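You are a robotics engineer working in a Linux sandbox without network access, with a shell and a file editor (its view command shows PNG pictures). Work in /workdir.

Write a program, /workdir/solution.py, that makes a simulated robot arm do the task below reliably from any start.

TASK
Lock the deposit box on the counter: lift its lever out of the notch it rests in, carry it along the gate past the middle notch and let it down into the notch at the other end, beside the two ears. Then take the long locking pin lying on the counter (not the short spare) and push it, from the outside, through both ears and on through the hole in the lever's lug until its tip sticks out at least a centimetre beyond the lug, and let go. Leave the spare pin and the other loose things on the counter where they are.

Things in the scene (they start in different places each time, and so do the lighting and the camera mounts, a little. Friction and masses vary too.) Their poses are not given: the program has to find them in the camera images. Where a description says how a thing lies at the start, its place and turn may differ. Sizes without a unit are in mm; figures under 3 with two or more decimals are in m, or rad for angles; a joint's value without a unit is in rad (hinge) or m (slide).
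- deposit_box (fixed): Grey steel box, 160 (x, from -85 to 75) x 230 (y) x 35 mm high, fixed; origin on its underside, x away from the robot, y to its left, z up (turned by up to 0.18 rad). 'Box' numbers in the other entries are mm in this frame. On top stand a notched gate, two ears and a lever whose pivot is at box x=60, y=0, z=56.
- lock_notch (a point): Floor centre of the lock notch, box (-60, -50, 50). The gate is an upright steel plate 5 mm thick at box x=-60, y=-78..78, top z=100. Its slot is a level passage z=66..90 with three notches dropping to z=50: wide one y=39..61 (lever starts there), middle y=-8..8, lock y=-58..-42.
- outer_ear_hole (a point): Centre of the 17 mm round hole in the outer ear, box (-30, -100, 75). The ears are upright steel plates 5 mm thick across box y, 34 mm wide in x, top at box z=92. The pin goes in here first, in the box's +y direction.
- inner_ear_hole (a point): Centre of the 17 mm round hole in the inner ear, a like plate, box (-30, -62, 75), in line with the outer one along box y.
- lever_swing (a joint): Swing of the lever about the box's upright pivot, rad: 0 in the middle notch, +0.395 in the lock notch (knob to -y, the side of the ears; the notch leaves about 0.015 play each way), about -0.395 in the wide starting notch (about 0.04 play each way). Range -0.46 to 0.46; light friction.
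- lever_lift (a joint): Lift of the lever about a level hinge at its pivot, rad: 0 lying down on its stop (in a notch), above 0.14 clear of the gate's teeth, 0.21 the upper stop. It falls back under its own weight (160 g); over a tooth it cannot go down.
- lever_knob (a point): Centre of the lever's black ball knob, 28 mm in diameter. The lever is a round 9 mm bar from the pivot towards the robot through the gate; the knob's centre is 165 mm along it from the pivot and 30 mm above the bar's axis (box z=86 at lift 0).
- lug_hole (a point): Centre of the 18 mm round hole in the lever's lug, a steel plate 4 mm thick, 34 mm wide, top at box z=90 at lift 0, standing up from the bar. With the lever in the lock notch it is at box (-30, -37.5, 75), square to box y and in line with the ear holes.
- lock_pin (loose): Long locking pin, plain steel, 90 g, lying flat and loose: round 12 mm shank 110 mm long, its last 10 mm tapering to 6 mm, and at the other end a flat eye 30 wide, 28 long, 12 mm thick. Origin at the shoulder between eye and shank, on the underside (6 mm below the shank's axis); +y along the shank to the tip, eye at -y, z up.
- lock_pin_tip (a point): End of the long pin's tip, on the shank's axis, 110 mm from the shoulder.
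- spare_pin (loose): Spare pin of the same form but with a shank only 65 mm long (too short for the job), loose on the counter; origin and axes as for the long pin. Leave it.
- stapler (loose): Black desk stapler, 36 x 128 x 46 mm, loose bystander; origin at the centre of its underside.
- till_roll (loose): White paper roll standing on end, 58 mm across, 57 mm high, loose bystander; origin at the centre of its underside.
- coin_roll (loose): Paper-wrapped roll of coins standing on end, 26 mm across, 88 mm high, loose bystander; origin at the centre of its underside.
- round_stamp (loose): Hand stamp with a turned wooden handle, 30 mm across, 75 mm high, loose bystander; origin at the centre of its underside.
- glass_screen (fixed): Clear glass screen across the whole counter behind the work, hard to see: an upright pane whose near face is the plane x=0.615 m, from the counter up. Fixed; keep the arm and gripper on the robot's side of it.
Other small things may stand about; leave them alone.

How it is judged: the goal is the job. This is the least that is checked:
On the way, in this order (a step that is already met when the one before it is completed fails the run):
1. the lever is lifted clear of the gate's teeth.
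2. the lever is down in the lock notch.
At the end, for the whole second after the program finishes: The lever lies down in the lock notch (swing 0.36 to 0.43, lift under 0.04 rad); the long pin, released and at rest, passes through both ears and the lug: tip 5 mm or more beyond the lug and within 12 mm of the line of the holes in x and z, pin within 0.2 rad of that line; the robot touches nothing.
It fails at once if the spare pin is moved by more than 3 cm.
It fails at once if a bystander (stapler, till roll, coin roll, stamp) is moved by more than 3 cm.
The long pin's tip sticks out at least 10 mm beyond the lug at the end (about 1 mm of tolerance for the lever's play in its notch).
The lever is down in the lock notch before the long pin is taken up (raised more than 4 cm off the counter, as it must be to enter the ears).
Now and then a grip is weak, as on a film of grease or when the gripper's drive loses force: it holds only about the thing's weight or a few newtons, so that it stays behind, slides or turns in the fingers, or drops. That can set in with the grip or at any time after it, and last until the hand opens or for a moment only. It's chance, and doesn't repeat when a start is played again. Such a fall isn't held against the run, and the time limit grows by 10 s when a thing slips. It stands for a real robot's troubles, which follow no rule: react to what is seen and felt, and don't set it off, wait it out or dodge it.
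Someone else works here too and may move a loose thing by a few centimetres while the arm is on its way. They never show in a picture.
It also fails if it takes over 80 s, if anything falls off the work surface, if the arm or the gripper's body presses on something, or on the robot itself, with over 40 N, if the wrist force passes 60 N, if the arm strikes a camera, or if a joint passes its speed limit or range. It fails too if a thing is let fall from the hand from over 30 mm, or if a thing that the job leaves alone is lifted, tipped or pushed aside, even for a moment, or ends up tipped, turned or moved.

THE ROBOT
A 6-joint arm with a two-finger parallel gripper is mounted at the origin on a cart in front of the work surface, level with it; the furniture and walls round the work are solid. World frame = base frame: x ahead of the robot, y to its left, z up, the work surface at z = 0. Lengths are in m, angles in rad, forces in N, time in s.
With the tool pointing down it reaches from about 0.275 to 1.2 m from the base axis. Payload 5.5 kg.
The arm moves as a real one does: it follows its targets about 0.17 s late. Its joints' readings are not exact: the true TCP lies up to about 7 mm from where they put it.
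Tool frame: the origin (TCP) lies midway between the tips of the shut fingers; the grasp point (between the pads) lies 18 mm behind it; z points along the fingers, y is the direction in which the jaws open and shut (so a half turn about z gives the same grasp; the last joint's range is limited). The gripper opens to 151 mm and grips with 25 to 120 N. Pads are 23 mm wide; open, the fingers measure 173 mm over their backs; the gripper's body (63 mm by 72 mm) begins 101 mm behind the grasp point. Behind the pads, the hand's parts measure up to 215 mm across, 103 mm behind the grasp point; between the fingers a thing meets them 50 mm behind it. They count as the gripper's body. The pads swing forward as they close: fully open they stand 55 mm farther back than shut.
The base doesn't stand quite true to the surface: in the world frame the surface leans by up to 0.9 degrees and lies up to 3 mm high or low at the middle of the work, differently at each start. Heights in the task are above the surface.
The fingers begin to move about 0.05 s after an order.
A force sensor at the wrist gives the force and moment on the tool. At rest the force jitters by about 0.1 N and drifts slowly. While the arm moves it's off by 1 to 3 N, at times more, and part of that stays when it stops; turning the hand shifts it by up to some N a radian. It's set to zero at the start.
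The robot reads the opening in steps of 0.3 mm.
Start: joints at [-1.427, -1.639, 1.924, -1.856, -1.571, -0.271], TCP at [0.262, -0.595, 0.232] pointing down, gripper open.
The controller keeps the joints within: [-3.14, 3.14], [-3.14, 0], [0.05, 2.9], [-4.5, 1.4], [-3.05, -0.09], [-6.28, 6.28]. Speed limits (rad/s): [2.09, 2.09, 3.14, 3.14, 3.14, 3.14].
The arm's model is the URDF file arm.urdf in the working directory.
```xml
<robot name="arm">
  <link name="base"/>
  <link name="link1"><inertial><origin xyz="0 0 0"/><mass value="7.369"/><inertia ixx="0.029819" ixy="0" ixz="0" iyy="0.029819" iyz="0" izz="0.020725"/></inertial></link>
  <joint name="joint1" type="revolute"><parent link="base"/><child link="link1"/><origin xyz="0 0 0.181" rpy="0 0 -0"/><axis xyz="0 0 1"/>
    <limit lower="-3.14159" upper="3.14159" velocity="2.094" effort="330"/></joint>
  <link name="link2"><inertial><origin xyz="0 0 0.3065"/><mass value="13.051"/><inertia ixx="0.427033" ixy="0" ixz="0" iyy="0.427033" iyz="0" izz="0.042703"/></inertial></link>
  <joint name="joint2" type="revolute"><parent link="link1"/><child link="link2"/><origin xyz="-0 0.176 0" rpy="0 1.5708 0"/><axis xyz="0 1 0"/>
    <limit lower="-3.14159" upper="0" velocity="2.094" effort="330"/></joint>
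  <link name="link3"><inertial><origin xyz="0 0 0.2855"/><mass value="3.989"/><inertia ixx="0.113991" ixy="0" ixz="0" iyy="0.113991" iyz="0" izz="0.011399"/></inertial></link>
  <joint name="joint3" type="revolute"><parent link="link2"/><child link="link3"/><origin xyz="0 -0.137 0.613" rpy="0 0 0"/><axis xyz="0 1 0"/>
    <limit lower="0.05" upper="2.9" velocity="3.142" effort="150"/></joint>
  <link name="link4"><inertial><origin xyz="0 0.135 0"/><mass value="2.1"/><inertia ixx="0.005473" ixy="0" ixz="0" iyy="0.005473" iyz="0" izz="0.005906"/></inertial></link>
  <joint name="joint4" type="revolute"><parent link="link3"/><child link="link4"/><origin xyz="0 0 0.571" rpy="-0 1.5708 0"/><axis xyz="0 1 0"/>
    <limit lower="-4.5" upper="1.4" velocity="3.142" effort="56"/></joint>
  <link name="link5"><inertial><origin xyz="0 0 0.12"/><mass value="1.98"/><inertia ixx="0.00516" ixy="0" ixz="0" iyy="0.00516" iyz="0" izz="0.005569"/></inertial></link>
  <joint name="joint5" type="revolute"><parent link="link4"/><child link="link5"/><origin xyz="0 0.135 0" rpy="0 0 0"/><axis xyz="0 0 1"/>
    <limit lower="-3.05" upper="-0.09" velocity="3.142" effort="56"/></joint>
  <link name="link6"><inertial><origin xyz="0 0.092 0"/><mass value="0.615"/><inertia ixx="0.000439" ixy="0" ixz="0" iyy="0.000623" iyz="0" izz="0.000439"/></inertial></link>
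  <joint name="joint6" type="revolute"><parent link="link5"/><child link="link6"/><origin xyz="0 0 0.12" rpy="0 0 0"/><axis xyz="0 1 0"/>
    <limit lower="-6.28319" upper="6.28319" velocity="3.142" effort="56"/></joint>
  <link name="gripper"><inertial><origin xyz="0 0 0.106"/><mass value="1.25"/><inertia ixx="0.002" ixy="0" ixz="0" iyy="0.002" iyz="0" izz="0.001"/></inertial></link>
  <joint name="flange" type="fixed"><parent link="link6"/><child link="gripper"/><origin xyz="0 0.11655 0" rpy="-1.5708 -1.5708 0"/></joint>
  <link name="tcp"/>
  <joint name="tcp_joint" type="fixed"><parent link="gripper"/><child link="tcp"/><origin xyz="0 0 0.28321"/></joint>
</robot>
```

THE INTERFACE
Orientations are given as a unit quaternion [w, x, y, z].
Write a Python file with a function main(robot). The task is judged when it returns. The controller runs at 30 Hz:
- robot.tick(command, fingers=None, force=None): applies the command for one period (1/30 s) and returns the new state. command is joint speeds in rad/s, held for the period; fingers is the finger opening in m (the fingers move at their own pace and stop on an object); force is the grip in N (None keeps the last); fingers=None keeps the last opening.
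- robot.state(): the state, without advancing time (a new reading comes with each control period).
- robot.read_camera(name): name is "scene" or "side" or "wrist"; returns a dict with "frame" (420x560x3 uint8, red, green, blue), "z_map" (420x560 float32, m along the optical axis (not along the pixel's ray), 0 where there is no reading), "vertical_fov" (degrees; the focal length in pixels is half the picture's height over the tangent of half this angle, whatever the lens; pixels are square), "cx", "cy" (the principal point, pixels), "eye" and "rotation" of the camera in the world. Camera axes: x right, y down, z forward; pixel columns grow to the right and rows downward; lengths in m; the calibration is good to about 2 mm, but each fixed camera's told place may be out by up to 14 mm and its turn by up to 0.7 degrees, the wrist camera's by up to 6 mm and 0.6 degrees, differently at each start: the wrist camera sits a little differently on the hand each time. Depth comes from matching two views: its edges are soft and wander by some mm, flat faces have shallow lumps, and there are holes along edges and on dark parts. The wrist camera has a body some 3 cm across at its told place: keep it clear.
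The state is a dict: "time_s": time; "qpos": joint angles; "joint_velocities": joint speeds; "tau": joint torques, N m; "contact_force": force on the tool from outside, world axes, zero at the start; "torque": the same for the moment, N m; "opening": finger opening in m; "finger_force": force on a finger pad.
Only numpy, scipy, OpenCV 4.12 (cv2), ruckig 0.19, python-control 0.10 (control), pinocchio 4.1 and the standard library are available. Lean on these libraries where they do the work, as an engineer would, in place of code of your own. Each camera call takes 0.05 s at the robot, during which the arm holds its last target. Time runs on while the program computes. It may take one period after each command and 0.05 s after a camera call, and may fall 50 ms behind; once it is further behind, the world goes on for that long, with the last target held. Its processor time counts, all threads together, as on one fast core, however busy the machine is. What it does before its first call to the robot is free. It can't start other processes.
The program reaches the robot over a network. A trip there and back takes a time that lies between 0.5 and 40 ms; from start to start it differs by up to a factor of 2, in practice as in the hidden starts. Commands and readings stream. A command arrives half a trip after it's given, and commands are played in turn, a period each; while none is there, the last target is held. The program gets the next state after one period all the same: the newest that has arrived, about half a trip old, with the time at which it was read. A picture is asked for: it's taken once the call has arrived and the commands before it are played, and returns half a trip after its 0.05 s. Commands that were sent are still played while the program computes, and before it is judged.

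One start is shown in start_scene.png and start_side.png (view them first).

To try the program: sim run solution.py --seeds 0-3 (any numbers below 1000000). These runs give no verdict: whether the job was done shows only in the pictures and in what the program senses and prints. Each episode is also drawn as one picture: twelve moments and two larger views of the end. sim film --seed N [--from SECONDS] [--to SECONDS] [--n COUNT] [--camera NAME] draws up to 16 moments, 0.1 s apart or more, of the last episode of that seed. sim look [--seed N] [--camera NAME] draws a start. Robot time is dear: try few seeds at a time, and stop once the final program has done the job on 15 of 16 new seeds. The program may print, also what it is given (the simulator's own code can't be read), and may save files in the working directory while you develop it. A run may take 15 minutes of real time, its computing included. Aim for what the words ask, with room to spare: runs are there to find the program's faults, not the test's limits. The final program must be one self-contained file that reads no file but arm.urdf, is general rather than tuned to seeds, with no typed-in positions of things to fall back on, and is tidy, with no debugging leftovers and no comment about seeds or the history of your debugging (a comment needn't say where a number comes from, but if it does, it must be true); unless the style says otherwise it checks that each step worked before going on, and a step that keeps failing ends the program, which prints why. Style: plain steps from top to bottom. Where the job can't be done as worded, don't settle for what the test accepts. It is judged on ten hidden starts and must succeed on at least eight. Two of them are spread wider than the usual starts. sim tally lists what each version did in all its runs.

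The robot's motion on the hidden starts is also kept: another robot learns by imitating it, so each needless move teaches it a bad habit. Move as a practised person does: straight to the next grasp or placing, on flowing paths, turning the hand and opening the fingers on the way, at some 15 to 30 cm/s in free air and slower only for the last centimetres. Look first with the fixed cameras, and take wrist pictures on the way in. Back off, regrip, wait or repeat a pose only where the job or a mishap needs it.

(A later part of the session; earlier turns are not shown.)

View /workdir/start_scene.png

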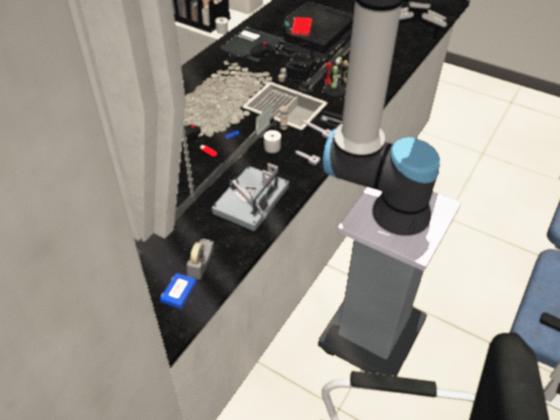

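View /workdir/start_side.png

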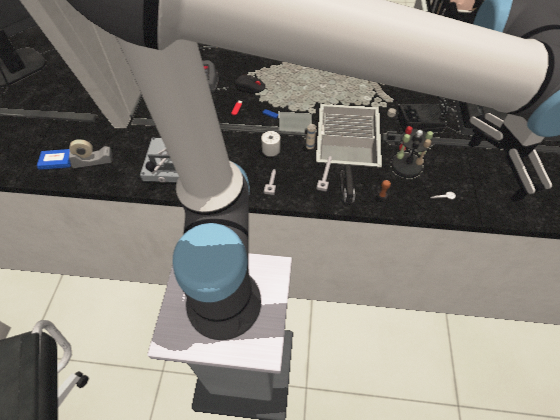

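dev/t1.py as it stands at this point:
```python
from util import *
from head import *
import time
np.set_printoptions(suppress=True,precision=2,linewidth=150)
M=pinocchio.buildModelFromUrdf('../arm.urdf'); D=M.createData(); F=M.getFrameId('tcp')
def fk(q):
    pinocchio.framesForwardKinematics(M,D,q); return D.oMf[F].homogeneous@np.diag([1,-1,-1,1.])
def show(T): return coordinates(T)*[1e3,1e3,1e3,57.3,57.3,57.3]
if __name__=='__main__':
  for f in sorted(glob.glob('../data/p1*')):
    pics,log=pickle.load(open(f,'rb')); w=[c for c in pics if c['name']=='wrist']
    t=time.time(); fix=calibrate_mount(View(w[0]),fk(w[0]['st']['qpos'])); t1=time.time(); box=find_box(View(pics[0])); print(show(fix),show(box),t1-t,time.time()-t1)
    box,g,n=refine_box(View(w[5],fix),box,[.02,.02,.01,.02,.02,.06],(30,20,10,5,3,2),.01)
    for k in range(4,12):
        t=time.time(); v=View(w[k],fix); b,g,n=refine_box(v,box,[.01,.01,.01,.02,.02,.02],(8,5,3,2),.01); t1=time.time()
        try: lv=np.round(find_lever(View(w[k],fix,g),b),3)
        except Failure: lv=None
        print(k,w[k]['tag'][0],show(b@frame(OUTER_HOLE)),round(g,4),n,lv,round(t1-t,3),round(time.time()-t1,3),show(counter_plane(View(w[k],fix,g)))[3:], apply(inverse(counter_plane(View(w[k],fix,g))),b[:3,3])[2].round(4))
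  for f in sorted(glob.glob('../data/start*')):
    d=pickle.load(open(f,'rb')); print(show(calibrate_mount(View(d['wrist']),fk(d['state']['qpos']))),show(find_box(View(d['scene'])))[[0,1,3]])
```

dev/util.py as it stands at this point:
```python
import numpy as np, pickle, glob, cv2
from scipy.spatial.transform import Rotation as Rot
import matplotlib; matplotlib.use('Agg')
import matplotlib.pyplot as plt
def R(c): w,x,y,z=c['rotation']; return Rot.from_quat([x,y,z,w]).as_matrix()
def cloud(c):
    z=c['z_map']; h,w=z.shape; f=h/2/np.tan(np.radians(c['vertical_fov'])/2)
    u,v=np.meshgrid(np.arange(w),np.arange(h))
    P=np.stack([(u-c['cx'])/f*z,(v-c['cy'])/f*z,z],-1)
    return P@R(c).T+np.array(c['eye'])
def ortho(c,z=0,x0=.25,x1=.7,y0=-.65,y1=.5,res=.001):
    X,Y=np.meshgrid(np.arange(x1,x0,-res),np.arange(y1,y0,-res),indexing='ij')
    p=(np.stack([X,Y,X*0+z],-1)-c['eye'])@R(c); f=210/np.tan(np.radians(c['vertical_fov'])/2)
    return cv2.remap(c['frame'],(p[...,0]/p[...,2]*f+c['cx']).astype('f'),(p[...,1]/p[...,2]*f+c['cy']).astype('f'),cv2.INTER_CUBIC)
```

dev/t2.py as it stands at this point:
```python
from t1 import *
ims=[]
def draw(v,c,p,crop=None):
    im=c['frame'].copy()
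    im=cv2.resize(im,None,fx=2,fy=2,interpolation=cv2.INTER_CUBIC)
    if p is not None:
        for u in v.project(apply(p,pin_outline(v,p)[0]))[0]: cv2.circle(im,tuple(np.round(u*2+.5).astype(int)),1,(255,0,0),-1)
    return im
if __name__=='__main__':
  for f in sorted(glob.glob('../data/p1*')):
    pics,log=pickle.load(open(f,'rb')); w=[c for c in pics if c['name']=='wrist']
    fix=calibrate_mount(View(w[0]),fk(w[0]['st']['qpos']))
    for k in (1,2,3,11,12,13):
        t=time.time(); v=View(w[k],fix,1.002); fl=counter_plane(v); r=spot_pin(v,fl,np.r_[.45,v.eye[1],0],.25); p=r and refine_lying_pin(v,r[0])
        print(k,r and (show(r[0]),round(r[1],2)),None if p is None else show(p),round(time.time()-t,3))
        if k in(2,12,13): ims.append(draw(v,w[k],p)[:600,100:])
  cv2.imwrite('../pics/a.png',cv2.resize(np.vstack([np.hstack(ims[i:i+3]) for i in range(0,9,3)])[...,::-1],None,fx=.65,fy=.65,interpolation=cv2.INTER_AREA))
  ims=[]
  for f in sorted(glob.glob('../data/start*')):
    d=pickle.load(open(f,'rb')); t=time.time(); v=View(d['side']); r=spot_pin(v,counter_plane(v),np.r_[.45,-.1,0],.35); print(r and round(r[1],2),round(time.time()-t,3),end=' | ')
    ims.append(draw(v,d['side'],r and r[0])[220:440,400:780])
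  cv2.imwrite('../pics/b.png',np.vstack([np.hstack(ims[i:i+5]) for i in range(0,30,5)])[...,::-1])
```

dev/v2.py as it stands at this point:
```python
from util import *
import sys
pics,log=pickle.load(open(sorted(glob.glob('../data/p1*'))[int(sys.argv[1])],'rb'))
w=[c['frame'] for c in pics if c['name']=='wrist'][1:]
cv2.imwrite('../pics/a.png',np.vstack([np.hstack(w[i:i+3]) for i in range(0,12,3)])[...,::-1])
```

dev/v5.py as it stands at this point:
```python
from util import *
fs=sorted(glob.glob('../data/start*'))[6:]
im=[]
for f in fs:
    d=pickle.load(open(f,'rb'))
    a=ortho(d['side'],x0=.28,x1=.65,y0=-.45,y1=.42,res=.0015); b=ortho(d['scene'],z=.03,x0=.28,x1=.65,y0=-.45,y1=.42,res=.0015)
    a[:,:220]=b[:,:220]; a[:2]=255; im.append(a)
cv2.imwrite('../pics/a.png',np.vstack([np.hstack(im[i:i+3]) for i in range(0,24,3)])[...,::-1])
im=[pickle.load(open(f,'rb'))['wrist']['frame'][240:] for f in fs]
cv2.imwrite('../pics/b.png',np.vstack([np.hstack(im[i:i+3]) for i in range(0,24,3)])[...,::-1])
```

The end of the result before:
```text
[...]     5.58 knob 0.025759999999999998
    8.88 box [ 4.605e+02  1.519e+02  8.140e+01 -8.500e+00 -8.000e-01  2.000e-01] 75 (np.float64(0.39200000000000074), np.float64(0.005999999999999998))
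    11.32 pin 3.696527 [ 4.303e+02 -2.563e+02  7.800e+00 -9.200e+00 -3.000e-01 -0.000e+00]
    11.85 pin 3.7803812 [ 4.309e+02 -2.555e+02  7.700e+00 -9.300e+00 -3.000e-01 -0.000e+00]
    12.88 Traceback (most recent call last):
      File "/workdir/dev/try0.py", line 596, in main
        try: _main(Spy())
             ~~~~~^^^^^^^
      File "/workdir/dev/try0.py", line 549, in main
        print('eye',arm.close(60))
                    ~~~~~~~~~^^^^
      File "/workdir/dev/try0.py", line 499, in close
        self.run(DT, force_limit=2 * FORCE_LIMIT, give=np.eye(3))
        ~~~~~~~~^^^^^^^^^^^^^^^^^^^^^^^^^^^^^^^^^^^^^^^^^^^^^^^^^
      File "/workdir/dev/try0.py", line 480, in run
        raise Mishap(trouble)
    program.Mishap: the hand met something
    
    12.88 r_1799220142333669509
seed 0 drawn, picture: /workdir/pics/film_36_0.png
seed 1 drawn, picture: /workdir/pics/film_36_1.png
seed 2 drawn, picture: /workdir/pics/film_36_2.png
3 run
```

```bash
cd /workdir/dev; cat > plot.py <<'E'
from t1 import *
import sys
fs=[f'../data/{a}.pkl' for a in sys.argv[1:]]
fig,ax=plt.subplots(5,len(fs),figsize=(max(12,7*len(fs)),15),squeeze=False)
for i,f in enumerate(fs):
    L=pickle.load(open(f,'rb')); S=[l[3] for l in L['log']]; t=np.array([s['time_s'] for s in S])
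    P=np.array([fk(s['qpos'])[:3,3] for s in S])
    ax[0,i].plot(t[1:],np.linalg.norm(np.diff(P,axis=0),axis=1)/np.maximum(np.diff(t),.01)); ax[0,i].plot(t,P[:,2])
    for c in L['pics']: ax[0,i].axvline(c['st']['time_s'],c='k',lw=.3)
    ax[1,i].plot(t,[s['contact_force'] for s in S]); ax[1,i].set_ylim(-25,25)
    ax[2,i].plot(t,[np.array(s['torque'])@fk(s['qpos'])[:3,:3] for s in S]); ax[2,i].set_ylim(-.6,.6)
    ax[3,i].plot(t,[s['opening']*1e3 for s in S]); ax[3,i].set_ylim(0,60)
    ax[4,i].plot(t,[s['finger_force'] for s in S])
for a in ax.ravel(): a.grid()
plt.tight_layout();plt.savefig('../pics/a.png',dpi=85)
E
python3 plot.py r_1799220159384686885 r_1799220142447123420 r_1799220142333669509
cat > pics.py <<'E'
from util import *
import sys
L=pickle.load(open(f'../data/{sys.argv[1]}.pkl','rb')); w=[]
for c in L['pics']:
    if c['name']=='wrist':
        im=c['frame'].copy(); cv2.putText(im,'%d %.2f'%(len(w),c['st']['time_s']),(5,410),0,.7,(255,255,0),2); w.append(im)
w=w[int(sys.argv[2]) if len(sys.argv)>2 else 1:][:16]
while len(w)%4: w.append(w[0]*0)
cv2.imwrite('../pics/b.png',cv2.resize(np.vstack([np.hstack(w[i:i+4]) for i in range(0,len(w),4)])[...,::-1],None,fx=.85,fy=.85,interpolation=cv2.INTER_AREA))
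E
python3 pics.py r_1799220159384686885
```

View /workdir/pics/a.png

View /workdir/pics/b.png

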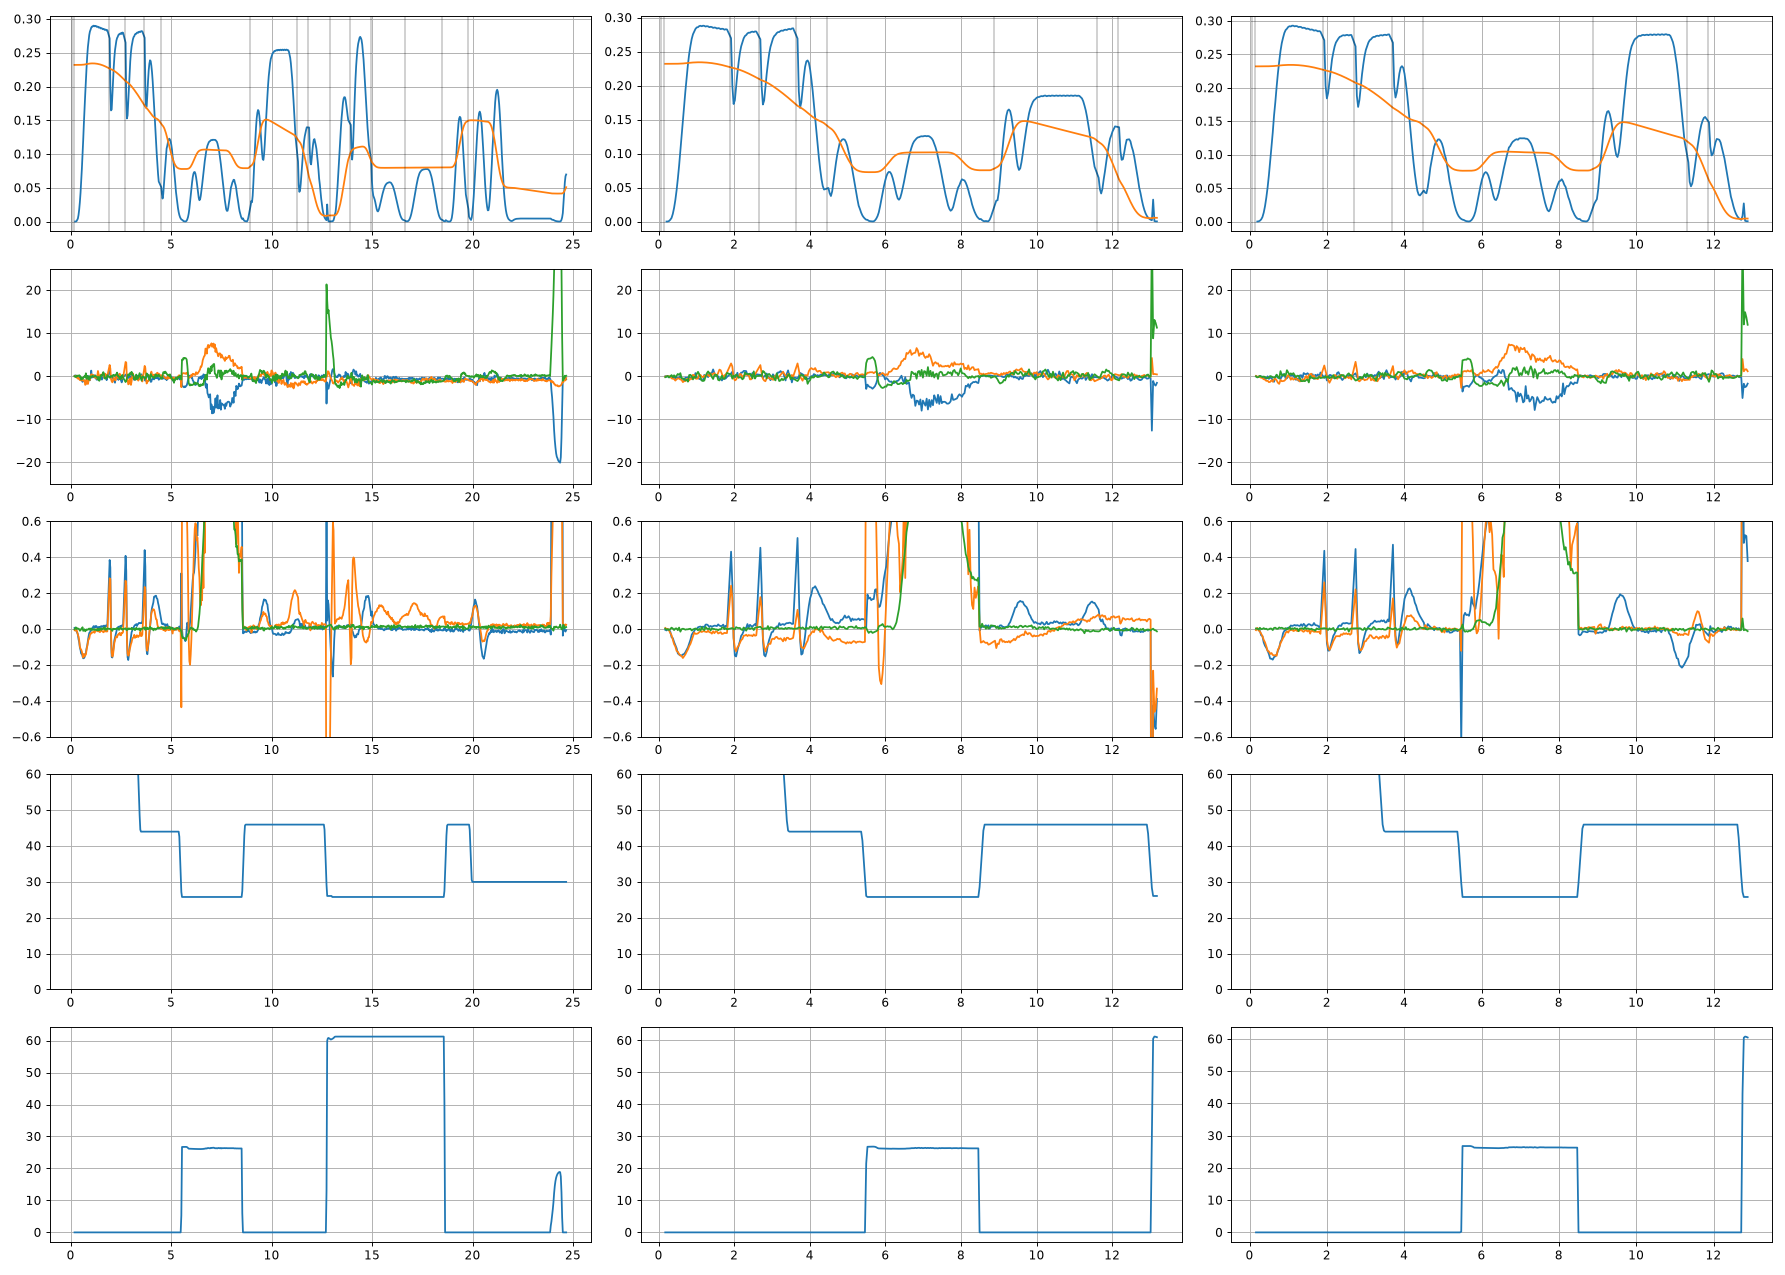

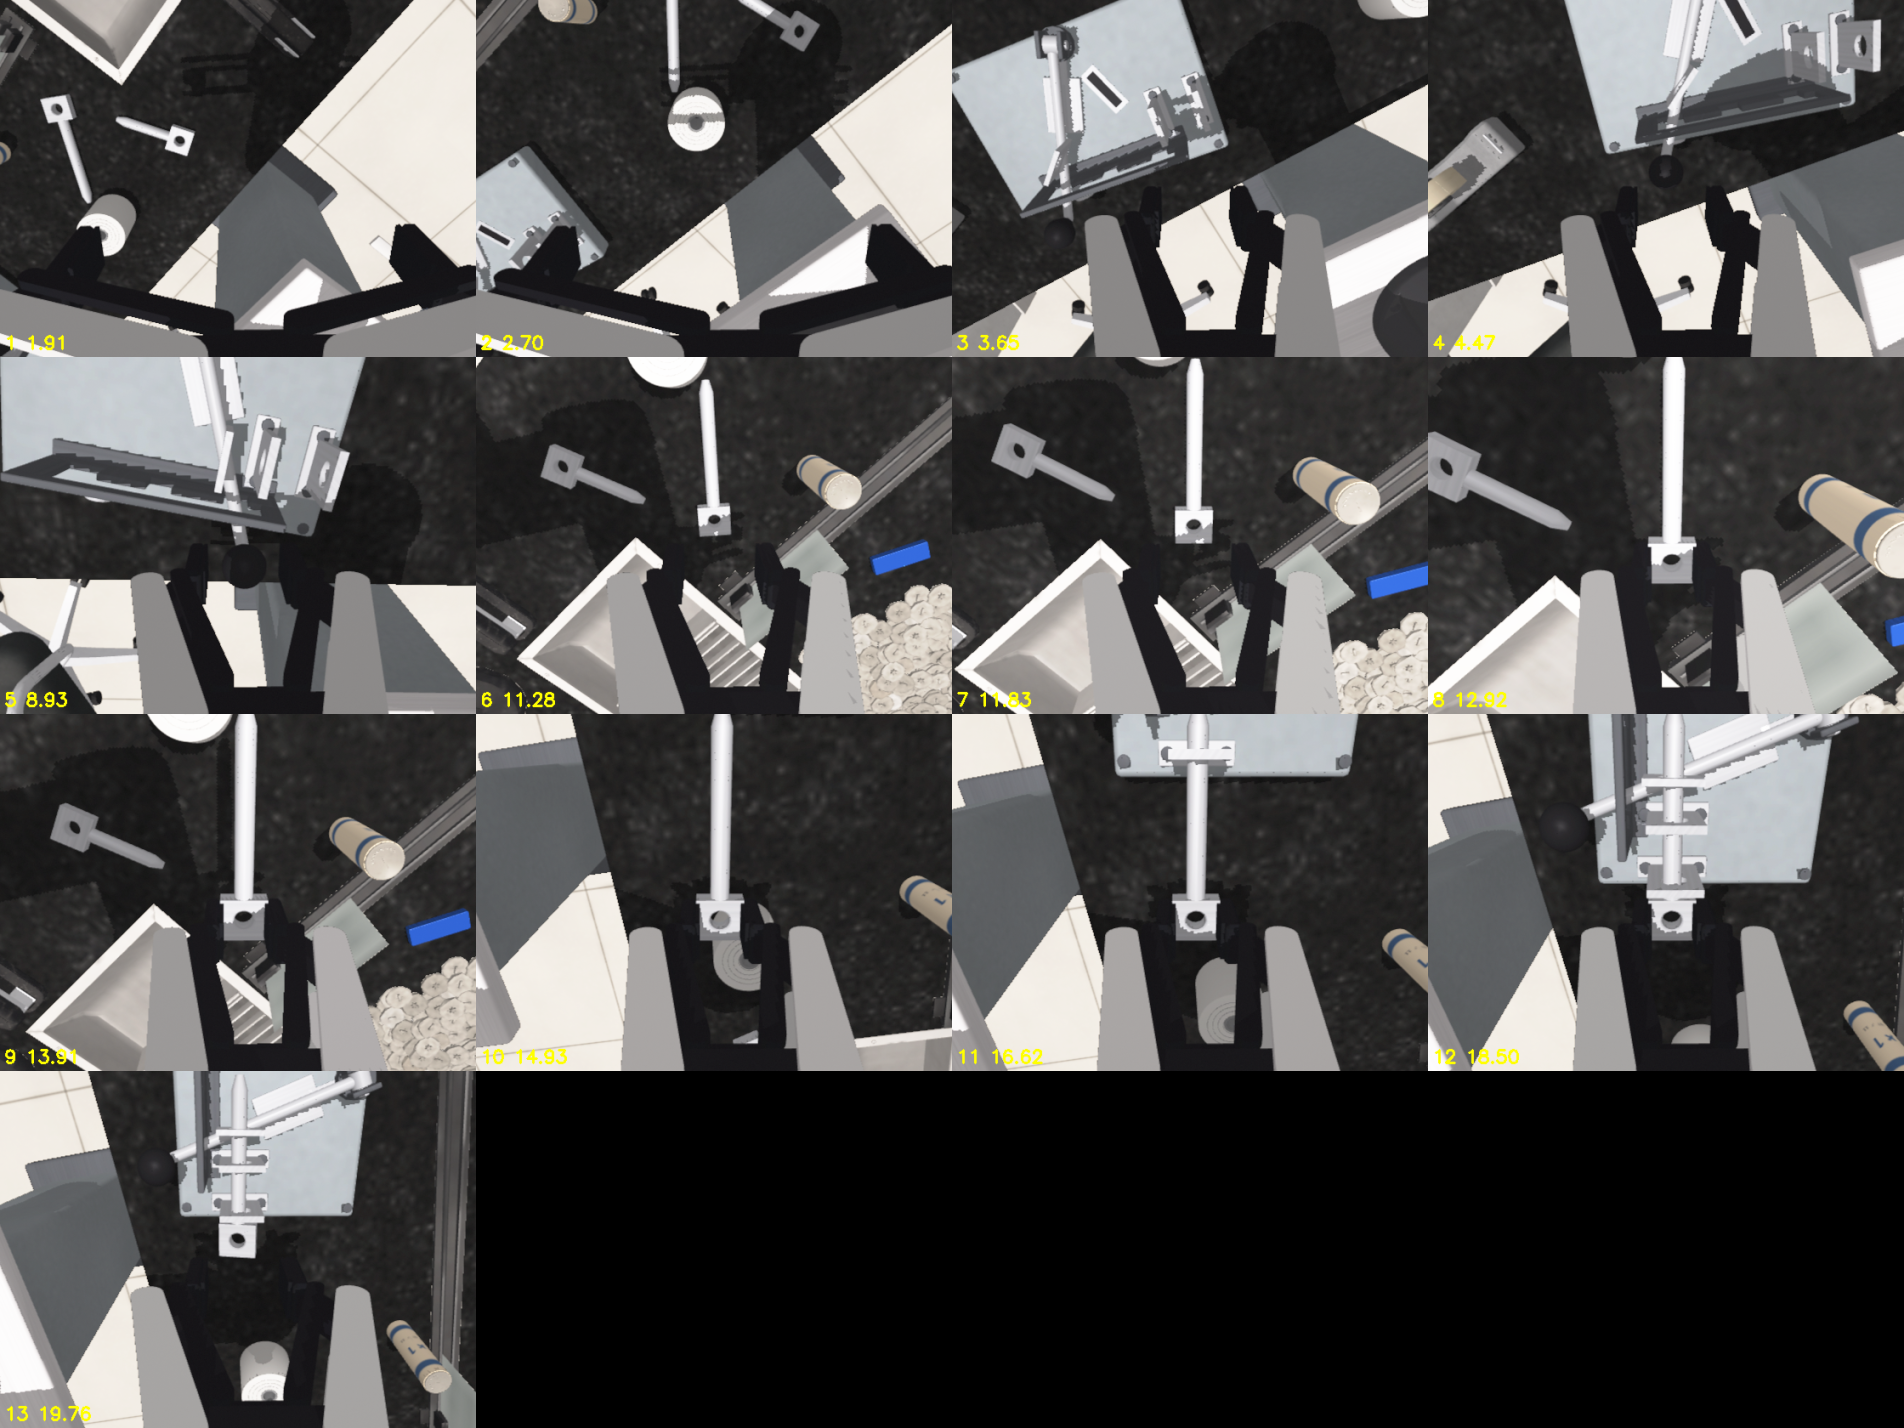

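```bash
cd /workdir/dev; cat >> head.py <<'E'


def pin_tops():
    """Points on top of the pin's shank and eye."""
    shank = grid(np.linspace(10, 97, 22) * MM, [0], [SHANK_RADIUS - 0.5 * MM])
    return np.vstack([shank, grid(np.array([-24, -4]) * MM, np.array([-10, 0, 10]) * MM, [SHANK_RADIUS])])


def match_pin(view, base, pivot, shifts, yaws, pitches):
    """The pin's pose when it need not lie flat; None if it isn't there.

    Tries the pose base, turned about a point of the pin and shifted along base's axes, against the
    depth: the pin's top must be there and the space round its eye and beside its shank empty.
    """
    tops = pin_tops()
    tops = np.vstack([tops[:-6:2], tops[-6:]])
    empty = np.array([(x, y, 3) for x in (8, 30, 60) for y in (-13, 13)] + [(-35, -8, 6), (-35, 8, 6)]) * MM
    turns = grid(yaws, pitches)
    turned = (np.vstack([tops, empty]) - pivot) @ Rotation.from_euler("ZY", turns).as_matrix().transpose(0, 2, 1)
    pixels, depth = view.project(apply(base, turned[:, None] + (shifts + pivot)[:, None]))
    behind = sample(view.depth, pixels, 0) - depth
    there = np.nan_to_num(1 / (1 + (behind[..., :len(tops)] / (3 * MM)) ** 2), nan=0.3).mean(-1)
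    filled = np.nan_to_num(1 / (1 + (behind[..., len(tops):] / (4 * MM)) ** 2)).mean(-1)
    scores = there - 0.6 * filled
    turn, shift = np.unravel_index(scores.argmax(), scores.shape)
    if scores.max() < 0.45:
        return None
    pin = base @ frame(shifts[shift] + pivot, *turns[turn]) @ frame(-np.array(pivot))
    spread = [3 * MM, 3 * MM, 3 * MM, 1e-5, 0.04, 0.03]
    return fit_model(view, pin, spread, pin_outline(view, pin), pin_tops(), (5, 3, 2))[0]
E
sed -i 's/    if scores.max() < 0.45:/    match_pin.s=scores.max()\n&/' head.py
cat > t3.py <<'E'
from t2 import *
L=pickle.load(open('../data/r_1799220159384686885.pkl','rb')); w=[c for c in L['pics'] if c['name']=='wrist']
fix=calibrate_mount(View(w[0]),fk(w[0]['st']['qpos'])); v0=View(w[0]); X=inverse(fk(w[0]['st']['qpos']))@v0.pose
ims=[]
for k in range(8,14):
    v=View(w[k],fix,1.0024); H=View(w[k]).pose@inverse(X); t=time.time()
    p=match_pin(v,H@frame((.012,0,.004)),(-.012,0,0),grid(np.arange(-9,10,3)*MM,[0],np.arange(-6,4,3)*MM if k<13 else np.arange(-76,-60,3)*MM),[0],np.arange(-.2,1.8,.04))
    print(k,match_pin.s,show(inverse(H)@p),time.time()-t, show(inverse(H)@fk(w[k]['st']['qpos'])))
    print((apply(inverse(p),v.seen_along(apply(p,pin_tops())))[:,2]*1e3).round(1))
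    ims.append(draw(v,w[k],p)[:600,400:750])
cv2.imwrite('../pics/a.png',np.hstack(ims)[...,::-1])
E
OMP_NUM_THREADS=1 python3 t3.py
```

View /workdir/pics/a.png

```text
8 0.8773290935722192 [12.2  -0.08  3.48 -0.07 -0.68 -0.  ] 0.0067138671875 [ 0.01  0.01  0.02 -0.    0.   -0.  ]
[5.3 5.3 5.8 5.2 4.5 6.9 4.4 6.5 5.7 5.8 4.2 6.3 5.3 6.3 6.9 5.1 5.2 4.5 4.6 5.7 6.7 5.9 6.5 6.3 5.7 5.4 6.1 5.6]
9 0.9337095794696489 [12.3  -0.02  3.43 -0.13  0.07  0.  ] 0.005735635757446289 [ 6.02  0.16  4.43 -1.69 -0.02  0.  ]
[6.  4.9 5.6 4.8 5.1 5.1 5.8 4.4 5.4 4.5 5.4 4.8 5.6 6.3 6.5 6.9 5.  5.5 5.  5.9 5.6 6.2 6.5 5.6 4.8 5.8 6.4 7.4]
10 0.9177611286602874 [12.26 -0.05  3.22 -0.11  0.06  0.  ] 0.00554203987121582 [ 1.32  2.   -3.87 -0.67 -0.01  0.  ]
[5.5 6.1 5.5 5.4 6.1 4.4 5.  5.8 4.5 5.5 6.7 5.5 5.5 7.1 5.5 6.8 5.5 5.1 4.9 5.5 6.2 5.6 6.4 5.9 5.3 5.7 5.7 7.1]
11 0.8420132175716969 [12.14 -0.04  3.24 -0.12 -0.07  0.  ] 0.006092071533203125 [ 0.05 -0.   -0.   -0.   -0.    0.  ]
[ 6.8  5.7  5.4  5.3  4.8  6.1  5.3  5.   5.3  5.1  4.5  5.6  4.6  7.8  6.1  6.6  5.2  4.1 13.2 15.2  4.7  5.1  6.5  4.7  4.5  5.8  6.3  5.6]
12 0.8056987744839086 [12.03  1.56  3.34 -1.01 -0.47  0.  ] 0.005268096923828125 [ 0.08  0.   -0.   -0.   -0.    0.  ]
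[10.1  6.8  5.8  4.6  4.5  4.9  4.2  5.1 12.7 16.6  5.   6.8  5.6  4.9  5.8 14.7  4.6  5.2  4.   5.2  5.8  5.7  5.8  6.5  4.5  5.1  6.1  6.3]
13 0.6739749301864078 [ 11.21   2.12 -67.64  -0.54  -0.07  -0.01] 0.008306026458740234 [-0.    0.09  1.03 -0.    0.    0.01]
[11.1  4.1  4.   5.8  5.9  5.5  5.5  3.8  6.3 18.4  4.5  5.2  5.   5.8  9.3 17.1  5.8  5.7  5.7  4.3  5.1  5.8  6.8  4.8  3.   7.8  4.7  4.1]
```

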